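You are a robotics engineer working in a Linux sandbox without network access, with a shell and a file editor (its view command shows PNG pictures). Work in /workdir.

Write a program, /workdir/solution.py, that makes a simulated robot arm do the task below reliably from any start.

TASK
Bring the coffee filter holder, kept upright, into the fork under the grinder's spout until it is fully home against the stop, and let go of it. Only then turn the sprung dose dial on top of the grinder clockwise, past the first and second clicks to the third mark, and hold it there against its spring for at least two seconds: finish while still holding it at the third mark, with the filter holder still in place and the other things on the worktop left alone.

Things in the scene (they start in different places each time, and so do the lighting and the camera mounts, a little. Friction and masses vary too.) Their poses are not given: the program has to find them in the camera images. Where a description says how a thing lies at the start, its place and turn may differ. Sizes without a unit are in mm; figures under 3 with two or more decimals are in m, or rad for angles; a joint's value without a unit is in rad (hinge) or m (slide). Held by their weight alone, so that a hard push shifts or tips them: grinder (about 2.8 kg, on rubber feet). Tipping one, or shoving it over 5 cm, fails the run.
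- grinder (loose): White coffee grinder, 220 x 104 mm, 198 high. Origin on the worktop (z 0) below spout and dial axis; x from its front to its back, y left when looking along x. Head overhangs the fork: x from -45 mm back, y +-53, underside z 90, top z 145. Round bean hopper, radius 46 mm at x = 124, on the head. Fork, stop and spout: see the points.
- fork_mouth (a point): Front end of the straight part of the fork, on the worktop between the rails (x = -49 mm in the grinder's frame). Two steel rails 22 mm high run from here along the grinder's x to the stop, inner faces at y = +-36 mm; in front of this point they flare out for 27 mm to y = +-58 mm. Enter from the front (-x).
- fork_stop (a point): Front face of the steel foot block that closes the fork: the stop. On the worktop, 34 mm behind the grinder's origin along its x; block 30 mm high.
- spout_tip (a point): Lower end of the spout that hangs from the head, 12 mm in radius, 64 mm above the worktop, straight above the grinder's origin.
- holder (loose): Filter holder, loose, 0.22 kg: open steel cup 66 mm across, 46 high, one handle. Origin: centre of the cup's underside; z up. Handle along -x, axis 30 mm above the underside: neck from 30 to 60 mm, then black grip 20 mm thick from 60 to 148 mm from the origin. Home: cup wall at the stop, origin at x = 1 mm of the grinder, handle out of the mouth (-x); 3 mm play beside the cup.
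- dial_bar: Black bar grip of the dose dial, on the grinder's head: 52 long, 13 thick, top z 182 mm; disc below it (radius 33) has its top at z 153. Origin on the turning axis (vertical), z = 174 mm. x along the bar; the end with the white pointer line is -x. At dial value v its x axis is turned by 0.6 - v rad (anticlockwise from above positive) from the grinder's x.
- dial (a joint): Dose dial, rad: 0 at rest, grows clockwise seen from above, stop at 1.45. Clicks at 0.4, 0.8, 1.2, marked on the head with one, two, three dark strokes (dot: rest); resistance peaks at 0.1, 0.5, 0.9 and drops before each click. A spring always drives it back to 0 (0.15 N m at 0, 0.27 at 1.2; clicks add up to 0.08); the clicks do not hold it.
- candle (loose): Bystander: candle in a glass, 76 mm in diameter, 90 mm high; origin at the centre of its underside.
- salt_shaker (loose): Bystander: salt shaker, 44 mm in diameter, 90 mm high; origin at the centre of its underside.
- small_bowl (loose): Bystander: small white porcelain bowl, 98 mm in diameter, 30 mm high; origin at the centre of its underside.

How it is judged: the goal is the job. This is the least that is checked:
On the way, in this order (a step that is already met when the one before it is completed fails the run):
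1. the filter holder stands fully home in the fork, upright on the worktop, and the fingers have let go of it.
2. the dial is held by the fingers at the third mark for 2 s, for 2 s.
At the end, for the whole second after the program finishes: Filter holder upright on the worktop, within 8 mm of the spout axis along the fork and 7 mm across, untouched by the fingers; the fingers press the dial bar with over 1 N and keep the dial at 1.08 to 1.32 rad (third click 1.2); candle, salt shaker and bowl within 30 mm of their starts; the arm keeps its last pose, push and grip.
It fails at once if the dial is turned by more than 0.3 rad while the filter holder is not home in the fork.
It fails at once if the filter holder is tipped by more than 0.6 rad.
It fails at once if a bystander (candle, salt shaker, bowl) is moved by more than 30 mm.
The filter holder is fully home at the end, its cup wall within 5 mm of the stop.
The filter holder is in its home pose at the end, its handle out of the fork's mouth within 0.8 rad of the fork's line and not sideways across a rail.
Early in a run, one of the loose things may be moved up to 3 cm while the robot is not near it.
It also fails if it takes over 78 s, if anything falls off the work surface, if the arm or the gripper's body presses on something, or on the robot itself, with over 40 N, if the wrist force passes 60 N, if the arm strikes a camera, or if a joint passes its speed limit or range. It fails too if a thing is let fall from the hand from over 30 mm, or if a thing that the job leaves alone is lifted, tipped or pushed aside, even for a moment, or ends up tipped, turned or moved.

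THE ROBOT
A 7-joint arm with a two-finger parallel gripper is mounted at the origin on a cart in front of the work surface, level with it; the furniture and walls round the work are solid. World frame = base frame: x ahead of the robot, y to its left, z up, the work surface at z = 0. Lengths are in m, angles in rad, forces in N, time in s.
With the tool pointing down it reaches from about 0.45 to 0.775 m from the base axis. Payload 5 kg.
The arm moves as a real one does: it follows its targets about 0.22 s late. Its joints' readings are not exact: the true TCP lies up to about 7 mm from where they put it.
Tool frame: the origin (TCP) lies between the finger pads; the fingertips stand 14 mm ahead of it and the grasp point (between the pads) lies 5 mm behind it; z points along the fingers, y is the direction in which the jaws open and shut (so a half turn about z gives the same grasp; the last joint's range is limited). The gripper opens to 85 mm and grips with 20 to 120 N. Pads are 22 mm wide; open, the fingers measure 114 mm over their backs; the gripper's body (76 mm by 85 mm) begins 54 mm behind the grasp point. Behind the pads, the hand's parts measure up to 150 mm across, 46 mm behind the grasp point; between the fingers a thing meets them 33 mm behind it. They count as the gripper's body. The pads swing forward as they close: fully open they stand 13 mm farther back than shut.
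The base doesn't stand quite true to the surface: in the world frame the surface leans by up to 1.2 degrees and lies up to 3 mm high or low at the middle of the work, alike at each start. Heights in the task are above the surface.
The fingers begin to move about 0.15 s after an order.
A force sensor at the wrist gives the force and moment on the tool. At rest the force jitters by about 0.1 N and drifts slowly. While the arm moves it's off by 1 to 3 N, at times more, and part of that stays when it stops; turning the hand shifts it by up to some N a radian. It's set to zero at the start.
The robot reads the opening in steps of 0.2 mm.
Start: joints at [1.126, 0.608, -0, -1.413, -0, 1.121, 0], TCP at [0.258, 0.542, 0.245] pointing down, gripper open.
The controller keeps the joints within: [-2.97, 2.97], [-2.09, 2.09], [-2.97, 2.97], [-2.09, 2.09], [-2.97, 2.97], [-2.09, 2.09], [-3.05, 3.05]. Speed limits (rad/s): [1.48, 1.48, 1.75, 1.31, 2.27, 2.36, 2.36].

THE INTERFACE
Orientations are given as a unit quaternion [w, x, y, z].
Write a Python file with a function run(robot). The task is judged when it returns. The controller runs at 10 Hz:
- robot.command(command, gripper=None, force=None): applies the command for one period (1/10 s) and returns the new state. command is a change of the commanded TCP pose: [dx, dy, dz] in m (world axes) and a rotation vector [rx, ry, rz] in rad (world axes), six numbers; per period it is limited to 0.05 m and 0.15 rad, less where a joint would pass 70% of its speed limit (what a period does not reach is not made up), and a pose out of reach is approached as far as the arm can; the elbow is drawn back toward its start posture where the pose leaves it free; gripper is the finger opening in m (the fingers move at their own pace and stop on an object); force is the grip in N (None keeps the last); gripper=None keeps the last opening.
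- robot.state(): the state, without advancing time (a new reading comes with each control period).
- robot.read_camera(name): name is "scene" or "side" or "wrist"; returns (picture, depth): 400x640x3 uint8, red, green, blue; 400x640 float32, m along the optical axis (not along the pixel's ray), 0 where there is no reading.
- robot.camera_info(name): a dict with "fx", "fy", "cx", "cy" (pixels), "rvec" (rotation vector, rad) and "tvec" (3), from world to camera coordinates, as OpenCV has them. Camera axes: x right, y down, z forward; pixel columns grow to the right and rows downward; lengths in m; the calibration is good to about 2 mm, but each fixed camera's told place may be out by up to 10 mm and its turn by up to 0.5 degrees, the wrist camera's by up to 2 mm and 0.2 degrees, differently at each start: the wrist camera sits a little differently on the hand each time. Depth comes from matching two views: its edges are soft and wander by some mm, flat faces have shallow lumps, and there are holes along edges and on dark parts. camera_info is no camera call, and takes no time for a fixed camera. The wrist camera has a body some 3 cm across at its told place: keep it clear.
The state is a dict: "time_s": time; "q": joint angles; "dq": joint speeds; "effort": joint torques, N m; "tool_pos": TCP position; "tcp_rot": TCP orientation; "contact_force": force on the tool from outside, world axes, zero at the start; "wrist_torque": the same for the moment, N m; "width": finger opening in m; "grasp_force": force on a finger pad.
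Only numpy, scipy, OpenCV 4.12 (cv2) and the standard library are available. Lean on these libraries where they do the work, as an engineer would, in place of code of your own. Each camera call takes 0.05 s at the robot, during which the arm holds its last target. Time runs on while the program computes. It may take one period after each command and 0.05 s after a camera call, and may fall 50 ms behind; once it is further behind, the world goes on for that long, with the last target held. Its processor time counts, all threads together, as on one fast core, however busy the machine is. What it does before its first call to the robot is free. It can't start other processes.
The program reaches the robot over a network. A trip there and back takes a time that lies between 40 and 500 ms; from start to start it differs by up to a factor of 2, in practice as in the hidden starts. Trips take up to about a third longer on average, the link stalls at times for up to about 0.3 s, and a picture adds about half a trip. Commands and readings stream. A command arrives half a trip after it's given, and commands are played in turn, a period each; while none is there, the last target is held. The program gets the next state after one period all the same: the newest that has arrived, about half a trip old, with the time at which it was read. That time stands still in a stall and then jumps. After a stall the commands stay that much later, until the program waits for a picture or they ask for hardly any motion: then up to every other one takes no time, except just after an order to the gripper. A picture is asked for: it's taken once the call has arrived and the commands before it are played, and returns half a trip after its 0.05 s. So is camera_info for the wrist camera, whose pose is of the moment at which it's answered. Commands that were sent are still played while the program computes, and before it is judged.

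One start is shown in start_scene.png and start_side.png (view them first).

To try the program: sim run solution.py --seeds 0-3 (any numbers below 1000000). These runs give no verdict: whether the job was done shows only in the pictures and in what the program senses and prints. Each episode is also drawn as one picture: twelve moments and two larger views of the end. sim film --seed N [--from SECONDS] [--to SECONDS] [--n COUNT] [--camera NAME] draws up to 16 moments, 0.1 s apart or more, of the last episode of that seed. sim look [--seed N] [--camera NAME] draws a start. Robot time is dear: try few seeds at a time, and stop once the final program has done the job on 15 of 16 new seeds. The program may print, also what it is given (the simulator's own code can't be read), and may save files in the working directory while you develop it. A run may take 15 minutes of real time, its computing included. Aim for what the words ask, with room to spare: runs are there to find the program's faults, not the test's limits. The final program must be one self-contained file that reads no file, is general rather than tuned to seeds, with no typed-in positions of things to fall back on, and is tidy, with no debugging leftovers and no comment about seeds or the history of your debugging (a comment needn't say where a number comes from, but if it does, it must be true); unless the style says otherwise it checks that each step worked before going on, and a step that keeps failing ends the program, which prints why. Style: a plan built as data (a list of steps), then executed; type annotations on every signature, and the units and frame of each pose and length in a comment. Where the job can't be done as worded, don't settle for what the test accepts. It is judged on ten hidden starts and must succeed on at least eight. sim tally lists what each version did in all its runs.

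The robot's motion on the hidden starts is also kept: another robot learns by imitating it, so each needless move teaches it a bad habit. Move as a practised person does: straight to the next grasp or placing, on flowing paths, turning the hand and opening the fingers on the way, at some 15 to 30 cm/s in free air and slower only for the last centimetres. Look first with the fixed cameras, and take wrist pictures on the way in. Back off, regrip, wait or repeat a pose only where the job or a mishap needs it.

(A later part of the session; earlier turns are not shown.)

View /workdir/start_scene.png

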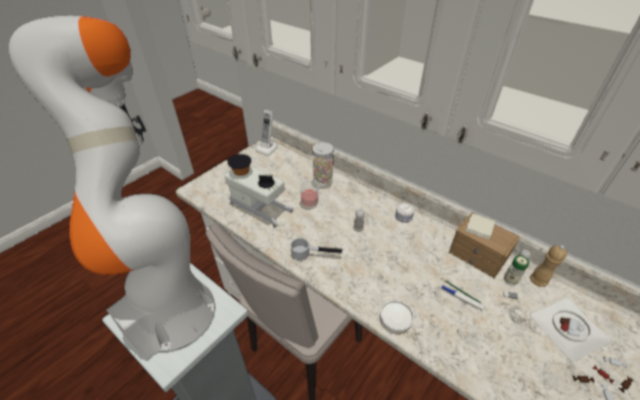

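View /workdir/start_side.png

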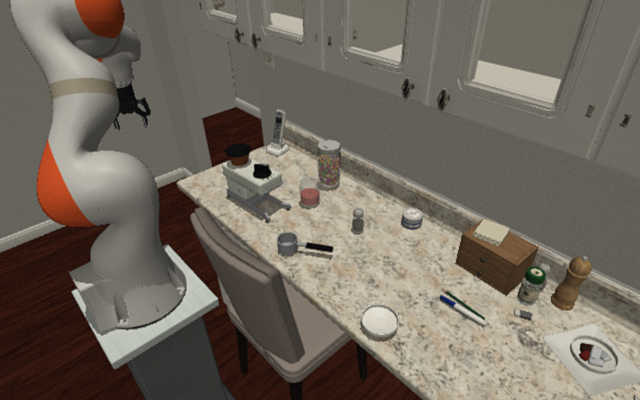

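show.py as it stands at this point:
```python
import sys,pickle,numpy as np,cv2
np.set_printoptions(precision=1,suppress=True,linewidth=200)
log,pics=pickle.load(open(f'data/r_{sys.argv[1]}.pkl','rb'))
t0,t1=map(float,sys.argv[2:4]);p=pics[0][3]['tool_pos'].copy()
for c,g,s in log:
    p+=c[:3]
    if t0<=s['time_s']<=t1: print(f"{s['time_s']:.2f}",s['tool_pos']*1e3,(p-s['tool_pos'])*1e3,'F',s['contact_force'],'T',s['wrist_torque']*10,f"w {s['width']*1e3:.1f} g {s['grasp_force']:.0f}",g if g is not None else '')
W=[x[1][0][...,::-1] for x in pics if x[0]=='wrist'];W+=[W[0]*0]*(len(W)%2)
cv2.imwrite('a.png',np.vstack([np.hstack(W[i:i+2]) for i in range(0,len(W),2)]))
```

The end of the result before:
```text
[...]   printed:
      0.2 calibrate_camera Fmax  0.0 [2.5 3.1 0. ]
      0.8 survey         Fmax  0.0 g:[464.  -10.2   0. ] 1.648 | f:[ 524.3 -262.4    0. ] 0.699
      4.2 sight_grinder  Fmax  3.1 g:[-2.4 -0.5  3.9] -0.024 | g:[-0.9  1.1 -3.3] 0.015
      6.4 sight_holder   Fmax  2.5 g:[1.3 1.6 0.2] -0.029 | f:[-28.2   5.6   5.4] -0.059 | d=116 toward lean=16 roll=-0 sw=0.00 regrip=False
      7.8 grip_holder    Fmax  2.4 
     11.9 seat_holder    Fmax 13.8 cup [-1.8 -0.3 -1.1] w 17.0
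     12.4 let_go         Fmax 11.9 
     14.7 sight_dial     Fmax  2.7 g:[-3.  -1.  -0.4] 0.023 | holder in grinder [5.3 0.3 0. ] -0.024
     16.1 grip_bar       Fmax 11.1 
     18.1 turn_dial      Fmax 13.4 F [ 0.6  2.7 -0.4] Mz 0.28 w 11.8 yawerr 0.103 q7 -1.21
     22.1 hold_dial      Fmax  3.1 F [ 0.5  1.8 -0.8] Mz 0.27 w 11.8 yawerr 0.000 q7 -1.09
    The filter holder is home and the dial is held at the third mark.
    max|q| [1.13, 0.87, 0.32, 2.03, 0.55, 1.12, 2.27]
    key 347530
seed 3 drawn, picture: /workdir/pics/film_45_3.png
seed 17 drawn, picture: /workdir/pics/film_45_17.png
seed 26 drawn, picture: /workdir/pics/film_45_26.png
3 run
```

```bash
cd /workdir; python3 show.py 333437 11.0 13.7; python3 show.py 333437 16.7 18.3;echo; python3 show.py 355282 10.0 12.9; python3 show.py 355282 15.8 18.6
```

View /workdir/a.png

```text
11.02 [517.7  33.7  41.4] [-0.3 25.7 -1.1] F [-0.7 -1.9 -2. ] T [-1.8  0.   0. ] w 17.0 g 98 
11.08 [517.6  39.8  41.1] [-0.3 26.1 -1. ] F [-1.  -0.8 -3.3] T [-1.8  0.1  0.1] w 17.0 g 98 
11.21 [517.5  50.4  40.7] [-0.2 20.3 -0.8] F [-0.5 -1.1 -1.7] T [-1.8 -0.1  0. ] w 17.0 g 98 
11.31 [517.4  57.9  40.3] [-0.1 16.  -0.6] F [-0.8 -1.2 -3.1] T [-1.8  0.2  0.1] w 17.0 g 98 
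11.42 [517.3  64.4  40.1] [-0.1 10.9 -0.4] F [-1.  -1.4 -2.2] T [-1.7  0.3  0. ] w 17.0 g 98 
11.52 [517.3  69.   39.9] [-0.   6.6 -0.2] F [-1.1 -1.  -2.5] T [-1.5  0.1 -0.2] w 17.0 g 98 
11.62 [517.2  72.2  39.7] [ 0.1  4.  -0.6] F [-0.8 -1.3 -2.4] T [-1.7  0.1 -0. ] w 17.0 g 98 
11.72 [517.2  74.1  39.6] [ 0.1  2.6 -1. ] F [-1.3 -1.3 -2.4] T [-1.7  0.1  0. ] w 17.0 g 98 
11.82 [517.2  75.2  39.4] [ 0.1  2.  -1.2] F [-1.3 -1.8 -2.8] T [-2.   0.1 -0.1] w 17.0 g 98 
11.92 [517.1  75.9  39. ] [ 0.1  1.8 -1.4] F [-0.7 -1.6 -2.4] T [-1.9  0.  -0.1] w 17.0 g 98 
12.02 [517.1  76.5  38.6] [ 0.1  1.7 -1.4] F [-0.9 -1.7 -2.5] T [-1.9  0.   0. ] w 17.0 g 98 
12.11 [517.2  77.   38.1] [ 0.1  1.6 -1.5] F [-0.9 -1.8 -2. ] T [-1.8  0.  -0. ] w 17.0 g 98 
12.20 [517.1  77.5  37.7] [ 0.1  1.6 -1.5] F [-1.1 -1.9 -1.8] T [-1.6 -0.  -0.2] w 17.0 g 98 
12.31 [517.2  78.1  37.2] [ 0.   1.6 -1.5] F [-1.  -1.9 -1.3] T [-1.4 -0.  -0.1] w 17.0 g 98 
12.42 [517.2  78.6  36.6] [ 0.   1.6 -1.5] F [-0.8 -2.1 -0.9] T [-1.  -0.1 -0.1] w 17.0 g 98 
12.52 [517.2  79.1  36.2] [ 0.   1.6 -1.5] F [-1.1 -2.4 -0.3] T [-1.1 -0.4 -0.1] w 17.0 g 98 
12.62 [517.2  79.6  35.7] [-0.   1.6 -1.5] F [-0.7 -2.3  0.5] T [-1.  -0.5 -0.1] w 17.0 g 98 
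12.71 [517.2  80.   35.2] [-0.   1.6 -1.6] F [-1.  -2.5  1.4] T [-0.9 -0.3 -0.2] w 17.0 g 98 
12.82 [517.3  80.2  34.7] [-0.1  2.  -1.6] F [ -1.6 -11.    5.3] T [-17.4   0.3   0.7] w 17.0 g 99 
12.92 [517.3  80.2  34.3] [-0.1  0.1 -1.6] F [ -1.5 -17.2   8.2] T [-29.7   1.4   1.1] w 17.0 g 99 
12.99 [517.4  80.2  33.9] [-0.2  0.1 -1.8] F [ -1.9 -20.8  10. ] T [-36.5   1.9   1.5] w 17.0 g 99 
13.12 [517.4  80.1  33.3] [-0.2  0.3 -1.7] F [ -1.7 -15.9   9.1] T [-25.6   1.    0.9] w 17.0 g 99 
13.22 [517.4  79.9  32.9] [-0.2  0.5  0.3] F [ -1.5 -13.6   9. ] T [-20.2   0.6   0.6] w 17.0 g 99 
13.32 [517.4  79.8  32.5] [-0.2  0.6  0.7] F [ -1.3 -12.7   9. ] T [-17.7   0.3   0.4] w 17.0 g 99 0.044
13.42 [517.4  79.7  32.7] [-0.2  0.6  0.5] F [ -0.9 -11.1   5.9] T [-14.8  -0.4   0.4] w 17.0 g 99 
13.52 [517.3  80.1  32.9] [-0.1  0.3  0.2] F [-1.  -1.6 -0.7] T [-0.1  0.2 -0.1] w 24.0 g 0 
13.62 [517.2  80.4  33. ] [ 0.  -0.   0.1] F [-0.9 -1.5 -0.7] T [-0.  -0.1 -0. ] w 38.9 g 0 
16.72 [513.7 195.7 188.6] [ 1.3  0.7 -9.9] F [ 0.3 -2.5  0. ] T [-0.2  0.4 -0.2] w 43.9 g 0 
16.82 [514.5 196.1 183.9] [ 0.5  0.3 -5.1] F [-0.  -1.7 -1.2] T [-0.3  0.3 -0.2] w 43.9 g 0 0.0
16.92 [514.8 196.2 181.2] [ 0.2  0.2 -2.4] F [-0.5 -0.6 -0.5] T [-0.1  0.1 -0.2] w 43.9 g 0 
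17.02 [514.9 196.3 179.8] [ 0.1  0.1 -1. ] F [-0.1 -1.3 -0.4] T [-0.   0.1  0. ] w 34.4 g 0 
17.11 [514.9 196.4 179.3] [ 0.   0.  -0.5] F [ 0.1 -1.4 -0.2] T [-0.2  0.  -0.2] w 20.8 g 0 
17.21 [514.9 196.3 179.2] [ 0.1  0.2 -0.4] F [-4.2 -4.3 10.5] T [-6.2  9.2 -0.4] w 11.8 g 62 
17.32 [514.9 196.2 179.1] [ 0.1  0.1 -0.3] F [-4.6 -4.7 12.7] T [-7.5  9.7 -0.4] w 11.8 g 62 
17.41 [514.9 196.3 179.1] [ 0.   0.1 -0.1] F [-4.8 -5.  13.2] T [-7.8  9.7  0.8] w 11.8 g 62 
17.52 [514.9 196.3 179.1] [-0.   0.1 -0. ] F [-4.6 -4.4 11.5] T [-6.9  8.9  1.7] w 11.8 g 62 
17.62 [514.9 196.3 179.2] [-0.1  0.   0. ] F [-4.  -3.7 10.6] T [-5.7  7.4  1.6] w 11.8 g 62 
17.70 [514.9 196.3 179.2] [-0.1 -0.   0.1] F [-2.  -2.6  8.6] T [-2.2  4.8  3.6] w 11.8 g 61 
17.82 [514.8 196.3 179.2] [-0.  -0.1  0.1] F [-2.  -2.   5.4] T [-0.9  2.9  3.1] w 11.8 g 61 
17.91 [514.8 196.3 179.3] [-0.1 -0.   0.1] F [-2.2 -1.7  2.7] T [-0.   1.7  2.3] w 11.8 g 60 
18.00 [514.8 196.4 179.3] [-0.  -0.1  0.1] F [ 0.1 -1.4  1.8] T [0.8 0.1 2. ] w 11.8 g 60 
18.12 [514.8 196.3 179.3] [-0.1 -0.1  0. ] F [ 0.1 -1.4  0. ] T [ 0.8 -2.5  2.2] w 11.8 g 60 
18.22 [514.9 196.4 179.3] [-0.1 -0.1  0. ] F [ 1.8 -1.5 -0.3] T [ 1.4 -3.5  2.2] w 11.8 g 60 

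10.05 [449.6 -53.1  43.5] [ 3.1 32.7 -2. ] F [-1.2  1.7 -1.6] T [-6.1  0.1 -0.2] w 17.0 g 98 
10.17 [450.7 -41.9  42.6] [ 2.9 29.8 -1.4] F [-1.1  0.7 -1.2] T [-6.3  0.1 -0.2] w 17.0 g 98 
10.25 [451.4 -34.3  42.2] [ 2.9 29.6 -1.3] F [-0.4  0.3 -1.5] T [-6.3  0.3  0. ] w 17.0 g 98 
10.37 [452.5 -24.1  41.7] [ 2.5 25.5 -1.1] F [-0.6 -1.6 -0. ] T [-6.2  0.2 -0.3] w 17.0 g 98 
10.47 [453.3 -15.8  41.3] [ 2.1 21.8 -0.9] F [-0.2 -0.2 -1.8] T [-6.1  0.4 -0.1] w 17.0 g 98 
10.57 [454.   -8.4  41. ] [ 1.7 17.3 -0.7] F [ 0.2 -0.2 -1. ] T [-6.1  0.3  0. ] w 17.0 g 98 
10.65 [454.5  -3.   40.7] [ 1.3 13.3 -0.6] F [-0.5  0.1 -1.7] T [-6.   0.2 -0. ] w 17.0 g 98 
10.76 [455.1   2.6  40.5] [ 0.8  8.1 -0.3] F [-0.3  0.8 -1.2] T [-6.2  0.3  0.1] w 17.0 g 98 
10.86 [455.4   6.3  40.3] [ 0.5  4.9 -0.7] F [-0.3 -0.3 -1.7] T [-5.9  0.3 -0.2] w 17.0 g 98 
10.97 [455.6   8.7  40.2] [ 0.4  3.  -1. ] F [-0.4  0.3 -1.2] T [-6.   0.4 -0.2] w 17.0 g 98 
11.07 [455.8   9.9  40. ] [ 0.3  2.3 -1.4] F [-0.   0.5 -1.1] T [-6.2  0.3  0.1] w 17.0 g 98 
11.16 [455.9  10.7  39.7] [ 0.2  2.  -1.6] F [-0.1  0.1 -1.4] T [-6.2  0.4  0.1] w 17.0 g 98 
11.27 [455.9  11.4  39.3] [ 0.2  1.8 -1.6] F [-0.7  0.3 -1.5] T [-6.3  0.2 -0.2] w 17.0 g 98 
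11.37 [456.   11.7  38.8] [ 0.2  1.9 -1.6] F [-0.9 -5.8 -1. ] T [-16.2   1.7   0.6] w 17.0 g 98 
11.47 [456.2  11.9  38.3] [-0.2  0.1 -1.6] F [ -1.6 -11.7  -0.1] T [-27.2   2.7   1. ] w 17.0 g 98 
11.57 [456.3  12.1  37.8] [-0.3 -0.1 -1.6] F [ -2.  -13.6   0.5] T [-30.4   3.3   1.2] w 17.0 g 98 
11.66 [456.3  12.1  37.3] [-0.3 -0.2 -1.7] F [ -1.5 -11.6   0.4] T [-24.9   2.2   0.6] w 17.0 g 98 
11.77 [456.2  11.9  36.8] [-0.2 -0.  -1.6] F [-0.5 -5.8 -0.2] T [-15.4   1.    0.2] w 17.0 g 98 
11.87 [456.1  11.9  36.3] [-0.1  0.1 -1.7] F [-0.5 -4.1  0.1] T [-11.5   0.6   0.3] w 17.0 g 98 
11.96 [456.1  11.8  35.9] [-0.1  0.1 -1.7] F [-0.6 -3.2  1.5] T [-9.3  0.7  0.1] w 17.0 g 98 
12.05 [456.1  11.8  35.5] [-0.1  0.1 -1.8] F [-0.5 -3.9  2.7] T [-8.6  0.4  0.4] w 17.0 g 98 
12.17 [456.1  11.7  34.9] [-0.1  0.2 -1.7] F [-0.9 -4.6  4.1] T [-8.9  0.9  0.6] w 17.0 g 98 
12.25 [456.1  11.7  34.5] [-0.1  0.3 -1.8] F [-1.2 -5.6  5.3] T [-9.6  1.3  0.8] w 17.0 g 98 
12.37 [456.2  11.6  33.9] [-0.1  0.3  0.3] F [-1.5 -6.9  6.5] T [-10.7   1.8   1.1] w 17.0 g 98 
12.46 [456.2  11.5  33.5] [-0.1  0.4  0.8] F [-1.8 -7.9  7.3] T [-11.9   2.1   1.4] w 17.0 g 98 0.044
12.57 [456.2  11.5  33.5] [-0.1  0.4  0.7] F [-1.6 -6.5  5.8] T [-10.8   1.6   0.8] w 17.0 g 98 
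12.66 [456.2  11.6  33.8] [-0.1  0.3  0.4] F [-0.8 -2.7  3.7] T [-5.2 -0.4 -0.1] w 18.3 g 43 
12.77 [456.   11.9  34.1] [-0.   0.   0.2] F [-0.6  0.   0.9] T [-3.2 -0.2 -0.1] w 33.9 g 0 
12.85 [456.   11.9  34.2] [-0.2 -1.9  7. ] F [-0.4  0.   0.7] T [-3.3 -0.2 -0.2] w 43.8 g 0 
15.80 [468.3 126.7 189.8] [  0.9   2.1 -10.7] F [-0.9 -0.3  0.5] T [ 0.3 -0.7 -0.1] w 43.9 g 0 0.0
15.90 [468.7 127.9 184.6] [ 0.4  0.9 -5.5] F [-0.7  0.2 -0.5] T [ 0.4 -0.7 -0.3] w 43.9 g 0 
16.00 [469.  128.5 181.6] [ 0.2  0.4 -2.5] F [-1.  -0.4  0.2] T [ 0.4 -0.8 -0.2] w 43.9 g 0 
16.09 [469.1 128.7 180.3] [ 0.1  0.2 -1.2] F [-1.  -0.7 -0.2] T [ 0.5 -0.6 -0.3] w 34.4 g 0 
16.19 [469.1 128.7 179.6] [ 0.1  0.1 -0.5] F [-1.2 -0.4  0.3] T [ 0.1 -0.8 -0.2] w 19.5 g 0 
16.30 [469.1 128.7 179.5] [ 0.1  0.1 -0.4] F [-5.2 -3.3 14.1] T [-5.6  8.5  1.4] w 11.8 g 62 
16.39 [469.1 128.7 179.4] [-0.   0.1 -0.2] F [-5.7 -3.5 16.9] T [-6.3  9.6  1.4] w 11.8 g 62 
16.50 [469.1 128.7 179.5] [-0.1  0.1 -0.1] F [-6.  -3.7 18.2] T [-6.5 10.1  1.3] w 11.8 g 62 
16.60 [469.1 128.7 179.4] [-0.1  0.   0.1] F [-6.  -3.5 18. ] T [-6.2 10.3  1.5] w 11.8 g 62 
16.70 [469.1 128.7 179.5] [-0.1  0.   0.2] F [-5.4 -2.7 16.2] T [-5.1  9.3  1.6] w 11.8 g 62 
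16.79 [469.1 128.7 179.5] [-0.1 -0.   0.3] F [-4.4 -2.6 12.9] T [-3.3  7.2  2.1] w 11.8 g 62 
16.90 [469.1 128.7 179.6] [-0.2 -0.1  0.4] F [-2.6 -1.2  8. ] T [-0.5  4.6  3.6] w 11.8 g 61 
17.00 [469.  128.7 179.7] [-0.1 -0.1  0.4] F [-2.7 -0.6  4.7] T [1.1 3.1 2.6] w 11.8 g 60 
17.09 [468.9 128.7 179.7] [ 0.  -0.1  0.3] F [-2.1  1.1  1.2] T [2.  1.8 2.3] w 11.8 g 60 
17.20 [468.8 128.7 179.8] [ 0.1 -0.1  0.3] F [-0.8  1.8 -2.8] T [3.6 0.4 1.6] w 11.8 g 59 
17.30 [468.8 128.7 179.8] [ 0.1 -0.1  0.2] F [-0.2  1.1 -4.6] T [ 3.4 -1.3  2.1] w 11.8 g 59 
17.40 [468.8 128.7 179.8] [ 0.1 -0.1  0.2] F [ 0.3  2.2 -5.8] T [ 5.2 -2.8  3. ] w 11.8 g 59 
17.50 [468.8 128.8 179.9] [ 0.1 -0.1  0.1] F [ 0.4  3.  -6. ] T [ 6.1 -2.4  3.7] w 11.8 g 59 
17.60 [468.8 128.8 179.8] [ 0.2 -0.1  0.1] F [-0.6  2.9 -5.7] T [ 6.4 -1.5  3.1] w 11.8 g 59 
17.69 [468.8 128.8 179.9] [ 0.1 -0.1  0.1] F [-0.7  3.1 -5.4] T [ 6.3 -0.6  2.6] w 11.8 g 59 
17.79 [468.8 128.8 179.8] [ 0.1 -0.1  0. ] F [ 0.9  3.3 -4.4] T [ 5.4 -1.   2.5] w 11.8 g 59 
17.90 [468.8 128.8 179.8] [ 0.1 -0.1  0. ] F [-0.6  2.8 -4. ] T [ 5.2 -0.2  2.7] w 11.8 g 59 
18.00 [468.8 128.8 179.8] [ 0.1 -0.1  0. ] F [ 0.2  2.5 -3.4] T [6.4 0.2 4.6] w 11.8 g 60 
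18.10 [468.8 128.8 179.8] [ 0.1 -0.1  0. ] F [ 0.7  2.1 -1.5] T [6.3 1.4 3.6] w 11.8 g 60 
18.19 [468.8 128.9 179.8] [ 0.2 -0.1  0. ] F [-0.2  1.4 -1.2] T [6.  2.7 3.3] w 11.8 g 60 
18.30 [468.8 128.9 179.8] [ 0.1 -0.1  0. ] F [-1.1  2.4 -0.2] T [5.4 3.  2.8] w 11.8 g 60 
18.40 [468.8 128.9 179.8] [ 0.1 -0.1  0. ] F [-1.1  2.2 -0.4] T [4.3 2.5 2.8] w 11.8 g 60 
18.50 [468.8 128.8 179.8] [ 0.2 -0.1  0.1] F [-1.1  1.8  0.6] T [3.8 2.5 2.8] w 11.8 g 60 
18.60 [468.8 128.9 179.8] [ 0.1 -0.1  0. ] F [-0.8  1.8  0. ] T [3.7 2.5 2.9] w 11.8 g 60
```

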